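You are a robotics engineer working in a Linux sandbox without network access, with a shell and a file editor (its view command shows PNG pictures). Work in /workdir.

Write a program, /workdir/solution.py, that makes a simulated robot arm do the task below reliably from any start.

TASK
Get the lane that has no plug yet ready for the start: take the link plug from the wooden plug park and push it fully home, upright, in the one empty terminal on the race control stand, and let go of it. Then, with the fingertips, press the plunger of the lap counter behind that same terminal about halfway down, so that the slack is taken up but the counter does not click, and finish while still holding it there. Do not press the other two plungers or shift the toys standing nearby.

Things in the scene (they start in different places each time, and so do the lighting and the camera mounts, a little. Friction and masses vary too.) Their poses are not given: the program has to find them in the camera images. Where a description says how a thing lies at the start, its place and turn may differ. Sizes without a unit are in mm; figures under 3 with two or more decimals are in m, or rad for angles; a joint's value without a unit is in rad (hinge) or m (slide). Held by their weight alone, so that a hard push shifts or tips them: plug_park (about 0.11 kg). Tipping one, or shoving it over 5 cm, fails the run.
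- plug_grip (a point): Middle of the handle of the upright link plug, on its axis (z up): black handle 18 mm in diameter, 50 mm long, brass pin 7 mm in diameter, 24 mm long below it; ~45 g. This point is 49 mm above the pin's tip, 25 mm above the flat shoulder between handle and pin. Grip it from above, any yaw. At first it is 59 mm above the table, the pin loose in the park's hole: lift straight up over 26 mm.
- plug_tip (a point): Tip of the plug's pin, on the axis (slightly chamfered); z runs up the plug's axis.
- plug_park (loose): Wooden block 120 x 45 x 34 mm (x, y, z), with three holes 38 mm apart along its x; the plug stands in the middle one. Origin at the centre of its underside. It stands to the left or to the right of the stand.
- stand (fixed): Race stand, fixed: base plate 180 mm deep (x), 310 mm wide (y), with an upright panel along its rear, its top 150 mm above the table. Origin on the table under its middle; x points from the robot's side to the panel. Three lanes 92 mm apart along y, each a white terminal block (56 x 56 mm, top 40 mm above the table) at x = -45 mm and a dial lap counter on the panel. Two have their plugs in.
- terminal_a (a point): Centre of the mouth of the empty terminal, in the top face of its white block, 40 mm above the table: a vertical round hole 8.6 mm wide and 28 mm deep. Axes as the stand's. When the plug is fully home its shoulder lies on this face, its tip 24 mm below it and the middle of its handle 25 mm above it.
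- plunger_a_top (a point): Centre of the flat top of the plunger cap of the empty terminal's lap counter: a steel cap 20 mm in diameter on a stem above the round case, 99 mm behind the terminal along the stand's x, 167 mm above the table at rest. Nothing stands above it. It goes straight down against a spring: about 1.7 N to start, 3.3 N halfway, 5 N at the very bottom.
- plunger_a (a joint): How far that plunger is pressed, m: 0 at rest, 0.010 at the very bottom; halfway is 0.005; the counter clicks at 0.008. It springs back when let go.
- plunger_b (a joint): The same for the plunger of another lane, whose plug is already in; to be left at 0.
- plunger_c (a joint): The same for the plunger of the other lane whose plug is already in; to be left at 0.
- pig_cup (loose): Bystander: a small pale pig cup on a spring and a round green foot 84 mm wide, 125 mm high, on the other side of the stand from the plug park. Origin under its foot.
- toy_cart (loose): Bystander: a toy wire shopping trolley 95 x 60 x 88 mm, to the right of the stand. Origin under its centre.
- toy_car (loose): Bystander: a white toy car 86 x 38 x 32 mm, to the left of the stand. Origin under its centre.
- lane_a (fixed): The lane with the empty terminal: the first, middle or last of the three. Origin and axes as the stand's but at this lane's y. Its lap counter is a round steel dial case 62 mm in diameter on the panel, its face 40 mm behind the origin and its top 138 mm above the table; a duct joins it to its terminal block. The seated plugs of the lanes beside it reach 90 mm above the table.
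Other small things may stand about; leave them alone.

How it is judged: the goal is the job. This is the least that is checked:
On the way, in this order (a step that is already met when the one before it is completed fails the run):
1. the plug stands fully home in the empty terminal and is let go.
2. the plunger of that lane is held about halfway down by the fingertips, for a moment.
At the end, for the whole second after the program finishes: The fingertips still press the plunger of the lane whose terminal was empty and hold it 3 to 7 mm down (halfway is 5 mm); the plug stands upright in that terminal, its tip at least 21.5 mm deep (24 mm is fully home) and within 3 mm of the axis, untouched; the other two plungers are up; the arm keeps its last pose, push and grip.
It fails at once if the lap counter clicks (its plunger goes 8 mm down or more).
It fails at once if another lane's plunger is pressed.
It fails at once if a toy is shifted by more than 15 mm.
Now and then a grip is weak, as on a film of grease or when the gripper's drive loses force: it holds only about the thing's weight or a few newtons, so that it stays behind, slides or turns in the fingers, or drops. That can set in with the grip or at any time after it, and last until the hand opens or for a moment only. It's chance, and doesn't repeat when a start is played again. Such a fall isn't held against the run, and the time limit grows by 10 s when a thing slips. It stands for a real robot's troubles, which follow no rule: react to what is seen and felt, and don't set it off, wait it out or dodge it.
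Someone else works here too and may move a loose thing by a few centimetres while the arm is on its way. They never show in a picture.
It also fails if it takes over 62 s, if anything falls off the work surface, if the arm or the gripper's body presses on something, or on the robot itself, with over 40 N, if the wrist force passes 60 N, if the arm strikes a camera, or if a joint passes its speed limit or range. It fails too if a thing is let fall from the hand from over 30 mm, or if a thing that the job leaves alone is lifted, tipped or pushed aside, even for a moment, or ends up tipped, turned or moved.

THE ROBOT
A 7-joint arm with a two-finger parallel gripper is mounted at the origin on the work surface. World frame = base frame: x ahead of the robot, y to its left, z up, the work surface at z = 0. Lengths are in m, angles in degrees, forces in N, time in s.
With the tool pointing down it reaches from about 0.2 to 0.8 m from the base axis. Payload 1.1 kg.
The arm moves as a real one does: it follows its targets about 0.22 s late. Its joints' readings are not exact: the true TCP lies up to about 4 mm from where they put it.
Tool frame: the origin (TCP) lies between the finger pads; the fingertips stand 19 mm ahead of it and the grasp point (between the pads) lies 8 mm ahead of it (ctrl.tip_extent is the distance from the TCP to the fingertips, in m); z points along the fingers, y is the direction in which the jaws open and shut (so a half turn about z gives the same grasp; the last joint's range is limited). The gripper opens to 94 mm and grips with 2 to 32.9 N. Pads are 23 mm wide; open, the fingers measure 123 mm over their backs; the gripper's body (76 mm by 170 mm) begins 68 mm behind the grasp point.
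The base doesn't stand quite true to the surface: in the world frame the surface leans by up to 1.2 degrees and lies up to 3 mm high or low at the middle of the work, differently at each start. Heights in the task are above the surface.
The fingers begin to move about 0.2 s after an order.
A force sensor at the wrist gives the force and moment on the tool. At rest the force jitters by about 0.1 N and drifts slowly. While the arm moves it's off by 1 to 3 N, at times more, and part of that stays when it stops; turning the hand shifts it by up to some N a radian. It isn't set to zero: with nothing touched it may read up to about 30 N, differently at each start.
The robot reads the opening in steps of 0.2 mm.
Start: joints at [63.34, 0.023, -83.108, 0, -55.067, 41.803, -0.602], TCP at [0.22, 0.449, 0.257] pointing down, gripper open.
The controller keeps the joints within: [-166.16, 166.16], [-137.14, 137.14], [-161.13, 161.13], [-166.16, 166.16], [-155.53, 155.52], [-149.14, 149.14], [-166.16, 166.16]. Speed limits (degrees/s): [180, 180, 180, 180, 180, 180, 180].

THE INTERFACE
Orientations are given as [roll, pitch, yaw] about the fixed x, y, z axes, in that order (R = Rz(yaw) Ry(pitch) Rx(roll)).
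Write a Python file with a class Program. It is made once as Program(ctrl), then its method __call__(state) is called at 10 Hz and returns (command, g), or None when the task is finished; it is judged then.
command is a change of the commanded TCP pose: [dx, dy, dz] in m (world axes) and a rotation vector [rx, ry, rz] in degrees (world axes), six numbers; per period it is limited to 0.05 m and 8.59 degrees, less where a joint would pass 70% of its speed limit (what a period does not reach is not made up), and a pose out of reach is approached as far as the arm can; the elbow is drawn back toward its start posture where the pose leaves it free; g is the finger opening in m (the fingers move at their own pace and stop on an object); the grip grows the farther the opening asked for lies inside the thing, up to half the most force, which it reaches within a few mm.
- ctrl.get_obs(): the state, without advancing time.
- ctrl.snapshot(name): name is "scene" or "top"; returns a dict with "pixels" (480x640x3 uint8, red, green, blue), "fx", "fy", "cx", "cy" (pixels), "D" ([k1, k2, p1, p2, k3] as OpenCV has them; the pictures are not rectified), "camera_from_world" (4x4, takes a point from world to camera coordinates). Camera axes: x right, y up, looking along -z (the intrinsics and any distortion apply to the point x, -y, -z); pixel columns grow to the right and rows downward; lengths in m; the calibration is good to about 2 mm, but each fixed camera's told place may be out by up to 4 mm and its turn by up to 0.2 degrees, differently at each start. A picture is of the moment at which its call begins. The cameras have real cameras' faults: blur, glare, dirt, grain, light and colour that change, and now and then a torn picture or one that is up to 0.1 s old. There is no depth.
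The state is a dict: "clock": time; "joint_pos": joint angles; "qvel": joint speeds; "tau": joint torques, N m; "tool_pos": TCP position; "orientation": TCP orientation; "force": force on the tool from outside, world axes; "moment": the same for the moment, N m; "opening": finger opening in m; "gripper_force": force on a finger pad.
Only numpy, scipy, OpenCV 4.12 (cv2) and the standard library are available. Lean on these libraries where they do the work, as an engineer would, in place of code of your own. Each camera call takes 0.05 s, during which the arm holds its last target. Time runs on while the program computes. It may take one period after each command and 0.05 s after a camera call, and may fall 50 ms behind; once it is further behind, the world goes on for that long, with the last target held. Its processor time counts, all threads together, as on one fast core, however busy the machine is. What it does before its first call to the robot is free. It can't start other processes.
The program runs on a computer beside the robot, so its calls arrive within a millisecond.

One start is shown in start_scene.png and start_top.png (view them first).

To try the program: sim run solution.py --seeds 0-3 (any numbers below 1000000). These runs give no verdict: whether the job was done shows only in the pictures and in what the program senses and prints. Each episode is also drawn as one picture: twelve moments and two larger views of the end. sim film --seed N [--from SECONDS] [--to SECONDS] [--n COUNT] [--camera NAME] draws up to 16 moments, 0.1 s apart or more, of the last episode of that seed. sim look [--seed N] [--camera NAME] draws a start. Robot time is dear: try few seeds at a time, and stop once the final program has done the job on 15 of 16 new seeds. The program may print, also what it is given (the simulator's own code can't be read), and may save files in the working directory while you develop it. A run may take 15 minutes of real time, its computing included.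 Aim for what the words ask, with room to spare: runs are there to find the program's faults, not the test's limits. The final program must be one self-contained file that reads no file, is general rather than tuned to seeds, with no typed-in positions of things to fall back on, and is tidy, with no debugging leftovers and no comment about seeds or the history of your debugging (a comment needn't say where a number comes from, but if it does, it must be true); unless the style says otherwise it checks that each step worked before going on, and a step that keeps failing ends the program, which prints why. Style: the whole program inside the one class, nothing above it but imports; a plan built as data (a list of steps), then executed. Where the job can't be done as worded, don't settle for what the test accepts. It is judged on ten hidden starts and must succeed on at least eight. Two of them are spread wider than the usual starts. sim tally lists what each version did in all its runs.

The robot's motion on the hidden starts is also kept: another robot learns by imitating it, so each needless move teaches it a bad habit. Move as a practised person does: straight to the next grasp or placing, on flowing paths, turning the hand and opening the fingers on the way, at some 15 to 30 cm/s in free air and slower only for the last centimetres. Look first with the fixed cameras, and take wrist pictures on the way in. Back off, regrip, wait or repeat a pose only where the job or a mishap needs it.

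View /workdir/start_scene.png

View /workdir/start_top.png

```bash
cd /workdir; ls -la; sim --help; sim run --help; sim look --help; sim film --help; nproc; python3 -V
```

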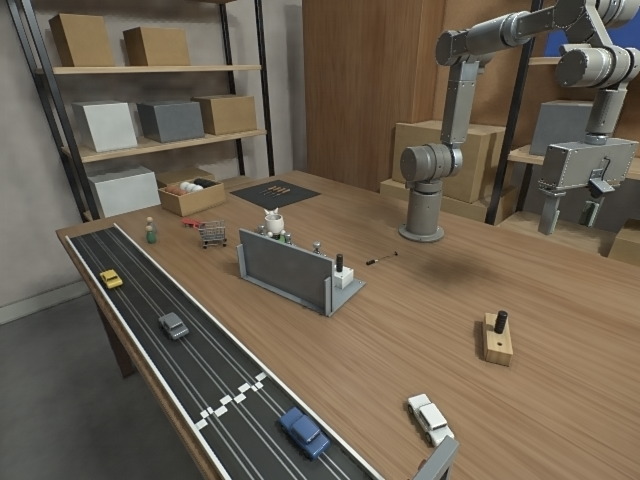

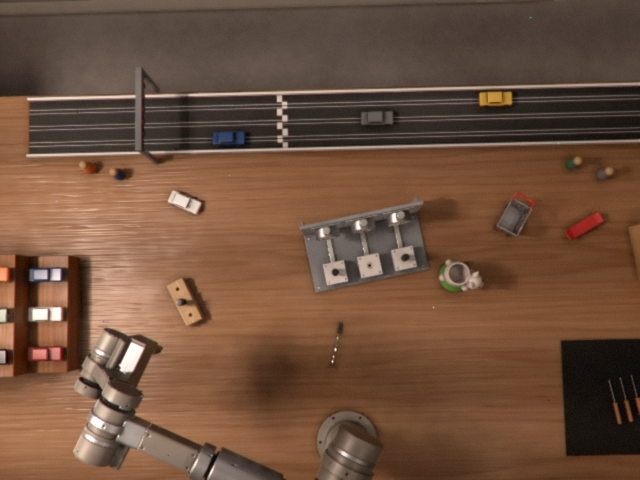

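```text
total 800
drwxr-xr-x  3 agent agent   4096 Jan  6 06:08 .
drwxr-xr-x 23 root  root    4096 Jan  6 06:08 ..
drwxr-xr-x  2 agent agent   4096 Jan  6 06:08 pics
-rw-r--r--  1 agent agent 398707 Jan  1  1970 start_scene.png
-rw-r--r--  1 agent agent 403292 Jan  1  1970 start_top.png
usage: sim [-h] {run,look,film,tally} ...

positional arguments:
  {run,look,film,tally}

options:
  -h, --help            show this help message and exit
usage: sim run [-h] [--seeds SEEDS] [--film] program

positional arguments:
  program

options:
  -h, --help     show this help message and exit
  --seeds SEEDS
  --film
usage: sim look [-h] [--seed SEED] [--camera CAMERA]

options:
  -h, --help       show this help message and exit
  --seed SEED
  --camera CAMERA
usage: sim film [-h] [--seed SEED] [--from START] [--to STOP] [--n N]
                [--camera CAMERA]

options:
  -h, --help       show this help message and exit
  --seed SEED
  --from START
  --to STOP
  --n N
  --camera CAMERA
4
Python 3.13.15
```

```bash
cd /workdir; mkdir -p d; cat > grab.py <<'E'
import numpy as np, pickle, os, time
class Program:
    def __init__(s, ctrl):
        s.c=ctrl
    def __call__(s, st):
        c=s.c
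        out={'st':st,'top':[c.snapshot('top') for i in range(4)],'scene':[c.snapshot('scene') for i in range(4)]}
        n=len(os.listdir('d'))
        pickle.dump(out,open('d/g%d_%d.pkl'%(time.time()*1000%1e9,os.getpid()),'wb'))
        print(st, c.tip_extent,[a for a in dir(c) if a[0]!='_'])
        for k in ('top','scene'):
            print({a:b for a,b in out[k][0].items() if a!='pixels'})
        return None
E
time sim run grab.py --seeds 0-1; ls d pics; sim tally
```

```text
seed 0: ran (1.7 s)
  peaks (forces smoothed over 0.04 s; joint_speed as a share of its limit): {'wrist_N': 0.01, 'joint_speed': 0.0}
  printed:
    {'clock': 0.0, 'joint_pos': array([ 6.33405020e+01,  5.66505704e-02, -8.31658448e+01,  5.56086391e-03,
           -5.50797047e+01,  4.18023023e+01, -6.01295465e-01]), 'qvel': array([-0.1423027 , -0.06054408, -0.10211078, -0.00823495,  0.05607232,
            0.23009462,  0.00722497]), 'tau': array([-8.82681100e-02, -1.60309142e+01,  2.05722723e+01, -4.63293050e-01,
            1.32323899e+00,  1.09392133e-02,  2.30555097e-02]), 'tool_pos': array([0.21941287, 0.44882807, 0.25667205]), 'orientation': array([ 1.79993382e+02, -1.04438582e-01, -1.16057535e+02]), 'force': array([ 2.41783042,  4.65631208, -7.79991203]), 'moment': array([ 0.20825137, -0.02748386,  0.04693796]), 'gripper_force': 0.0, 'opening': 0.094068} 0.019 ['PlanningError', 'get_obs', 'snapshot', 'tip_extent']
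    {'fx': 605.0666666666666, 'fy': 605.0666666666666, 'cx': 336.3, 'cy': 253.76666666666665, 'D': array([-0.0024,  0.    ,  0.    ,  0.    ,  0.    ]), 'camera_from_world': array([[-0.00593388, -0.99993514, -0.00972129, -0.00290174],
           [ 0.99707191, -0.0066575 ,  0.07617923, -0.49234748],
           [-0.07623901, -0.00924078,  0.99704675, -1.58425679],
           [ 0.        ,  0.        ,  0.        ,  1.        ]])}
    {'fx': 348.66666666666663, 'fy': 348.66666666666663, 'cx': 319.8333333333333, 'cy': 239.83333333333334, 'D': array([0., 0., 0., 0., 0.]), 'camera_from_world': array([[-0.731094  ,  0.68210475,  0.01531938,  0.3382278 ],
           [-0.3165182 , -0.35897068,  0.87804116,  0.05384535],
           [ 0.60441525,  0.63708176,  0.47833988, -1.25607651],
           [ 0.        ,  0.        ,  0.        ,  1.        ]])}
seed 1: ran (1.7 s)
  peaks (forces smoothed over 0.04 s; joint_speed as a share of its limit): {'wrist_N': 0.02, 'joint_speed': 0.0}
  printed:
    {'clock': 0.0, 'joint_pos': array([ 6.33411905e+01,  5.61340205e-02, -8.31659387e+01,  5.66518278e-03,
           -5.50796999e+01,  4.18035391e+01, -6.01707944e-01]), 'qvel': array([-0.10943279, -0.01028936,  0.08274392,  0.11253942,  0.13322062,
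            0.09016832,  0.05301291]), 'tau': array([-2.82040418e-01, -2.02943257e+01,  2.05882608e+01, -4.61693986e-01,
            1.39638993e+00, -4.07803415e-03,  2.27692899e-02]), 'tool_pos': array([0.21940392, 0.44882516, 0.25667574]), 'orientation': array([ 1.79993269e+02, -1.05246783e-01, -1.16056422e+02]), 'force': array([ 0.69595531, -4.43240875, -2.01113501]), 'moment': array([ 0.00456933, -0.03121248,  0.05990639]), 'gripper_force': 0.0, 'opening': 0.094068} 0.019 ['PlanningError', 'get_obs', 'snapshot', 'tip_extent']
    {'fx': 605.0666666666666, 'fy': 605.0666666666666, 'cx': 336.3, 'cy': 253.76666666666665, 'D': array([-0.0024,  0.    ,  0.    ,  0.    ,  0.    ]), 'camera_from_world': array([[-2.02295543e-02, -9.99795140e-01, -6.65251984e-04,
             1.76054570e-02],
           [ 9.97539281e-01, -2.02285762e-02,  6.71281422e-02,
            -4.90549319e-01],
           [-6.71278474e-02,  6.94357411e-04,  9.97744141e-01,
            -1.60955464e+00],
           [ 0.00000000e+00,  0.00000000e+00,  0.00000000e+00,
             1.00000000e+00]])}
    {'fx': 348.66666666666663, 'fy': 348.66666666666663, 'cx': 319.8333333333333, 'cy': 239.83333333333334, 'D': array([0., 0., 0., 0., 0.]), 'camera_from_world': array([[-0.70991013,  0.70406346,  0.01795169,  0.32107456],
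           [-0.29913336, -0.32449715,  0.89734098,  0.05284367],
           [ 0.63761026,  0.6316615 ,  0.44097267, -1.23859104],
           [ 0.        ,  0.        ,  0.        ,  1.        ]])}
2 run
d:
g215767858_878.pkl
g215768161_879.pkl

pics:
version 1, grab.py: 2 runs, on seeds 0-1; peak wrist force 0 N, highest fall 0 mm, largest shift of a thing to be left alone 0 mm
The program as it stands hasn't run.

real	0m7.216s
user	0m0.028s
sys	0m0.004s
```

```bash
cd /workdir; sed -i '/print/d; /for k in/d' grab.py; rm d/*; for i in $(seq 0 23); do sim run grab.py --seeds $i >/dev/null; mv d/g*.pkl d/s$i.pk; done; cat > m.py <<'E'
import pickle,cv2,numpy as np
for cam in ('top','scene'):
  for b in range(4):
    ims=[pickle.load(open(f'd/s{i}.pk','rb'))[cam][0]['pixels'] for i in range(b*6,b*6+6)]
    cv2.imwrite(f'pics/{cam}{b}.png',np.vstack([np.hstack(ims[:3]),np.hstack(ims[3:])])[:,:,::-1])
E
python3 m.py; ls pics
```

View /workdir/pics/top0.png

View /workdir/pics/scene0.png

```text
scene0.png
scene1.png
scene2.png
scene3.png
top0.png
top1.png
top2.png
top3.png
```

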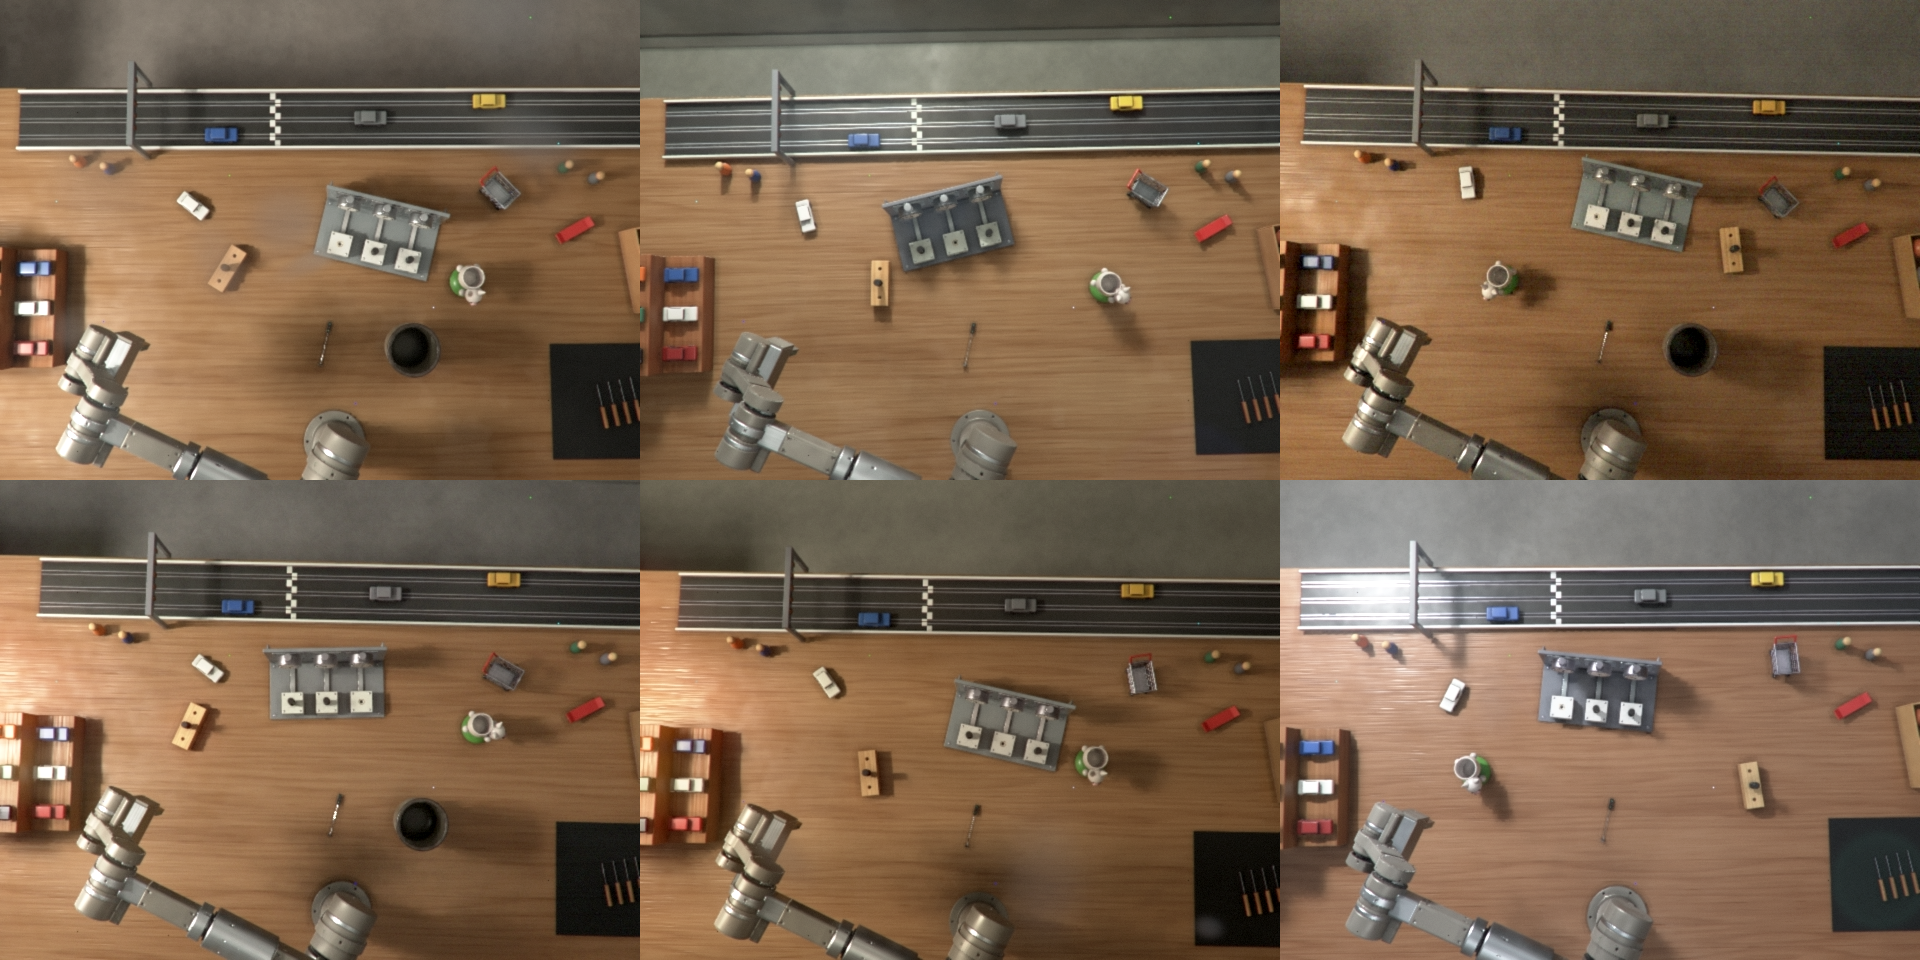

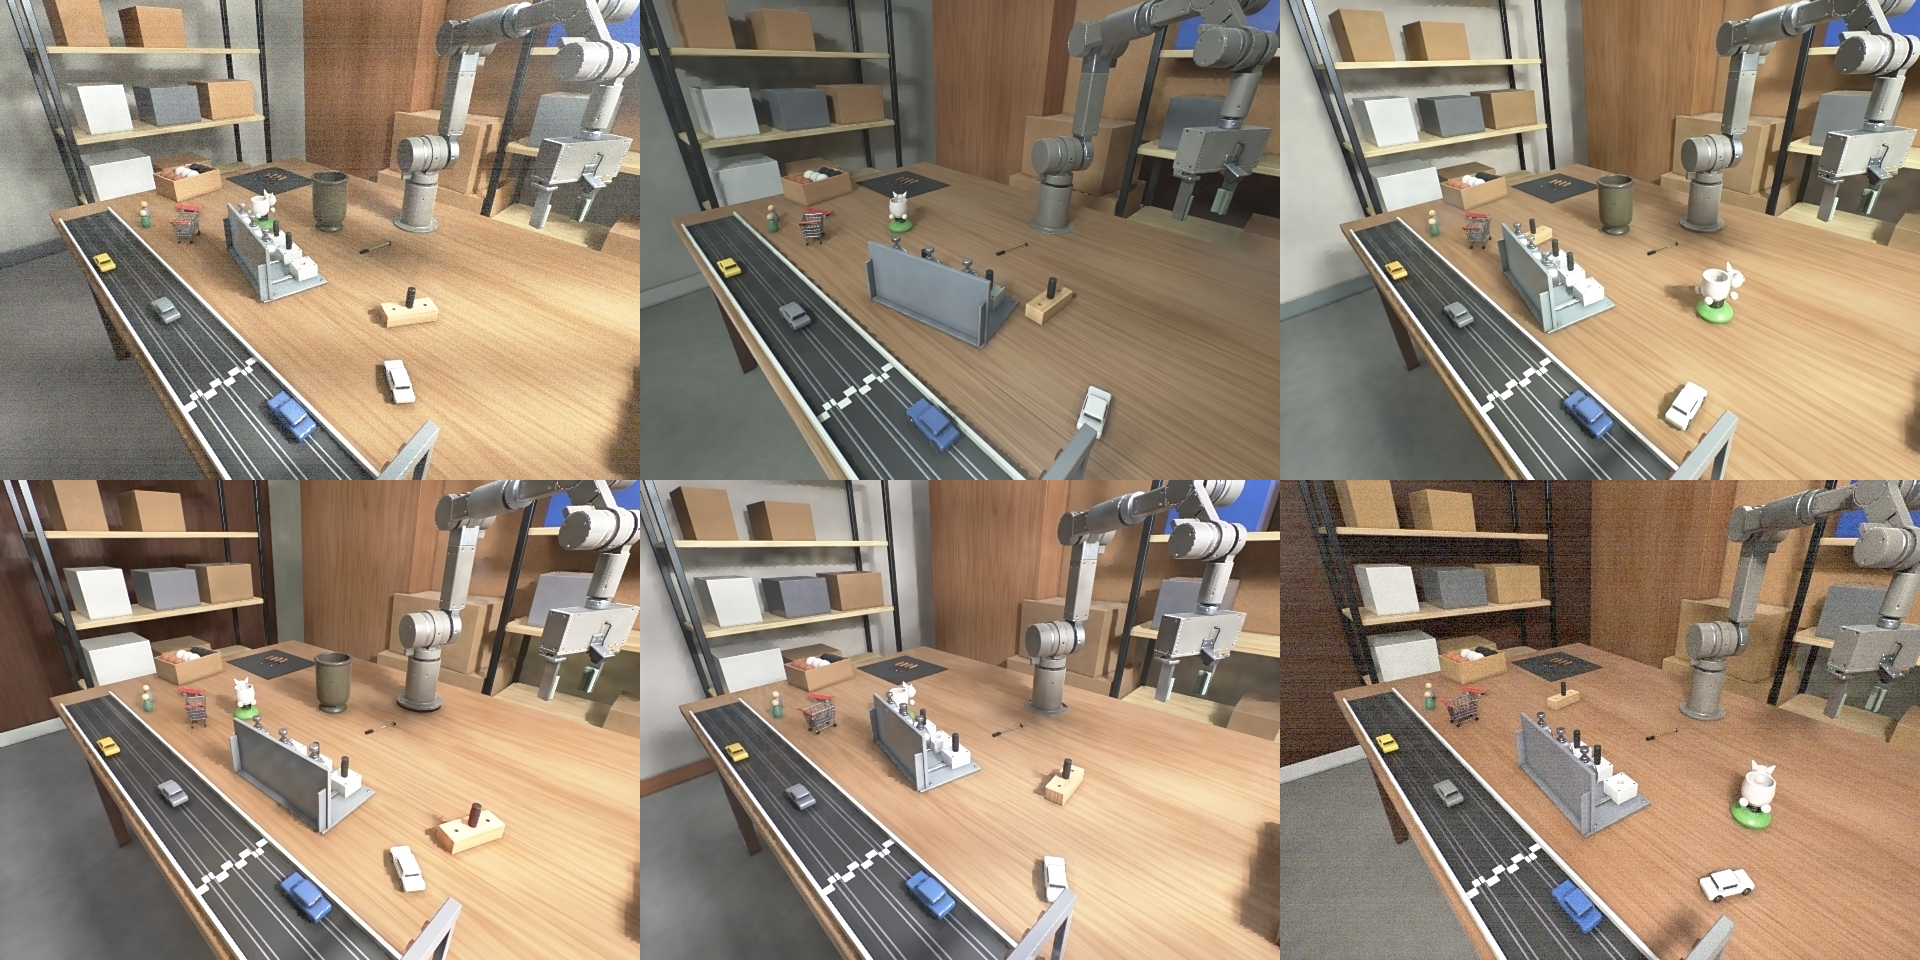

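```bash
cd /workdir; cat > m2.py <<'E'
import pickle,cv2,numpy as np
def rect(s,z,x0,x1,y0,y1,res,img=None):
    xs=np.arange(x1,x0,-res);ys=np.arange(y1,y0,-res)
    X,Y=np.meshgrid(xs,ys,indexing='ij')
    P=np.stack([X,Y,X*0+z,X*0+1],-1)@s['camera_from_world'].T
    u=P[...,0]/-P[...,2];v=-P[...,1]/-P[...,2]
    k=1+s['D'][0]*(u*u+v*v)
    return cv2.remap(s['pixels'] if img is None else img,(s['fx']*u*k+s['cx']).astype('f4'),(s['fy']*v*k+s['cy']).astype('f4'),cv2.INTER_CUBIC)
if __name__=='__main__':
  for b in range(2):
    ims=[]
    for i in range(b*12,b*12+12):
        d=pickle.load(open(f'd/s{i}.pk','rb'))
        im=np.mean([t['pixels'] for t in d['top']],0).astype('u1')
        r=rect(d['top'][0],.04,.15,.8,-.6,.6,.0018,im);cv2.putText(r,str(i),(5,25),0,1,(255,255,255),2);ims.append(r)
    cv2.imwrite(f'pics/r{b}.png',np.vstack([np.hstack(ims[k*3:k*3+3]) for k in range(4)])[:,:,::-1])
  d=pickle.load(open(f'd/s3.pk','rb'))
  im=np.mean([t['pixels'] for t in d['top']],0).astype('u1')
  cv2.imwrite('pics/z.png',np.vstack([rect(d['top'][0],.04,.38,.75,-.25,.5,.0005,x)[:,:,::-1] for x in (im,None)]))
E
python3 m2.py
```

View /workdir/pics/r0.png

View /workdir/pics/r1.png

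View /workdir/pics/z.png

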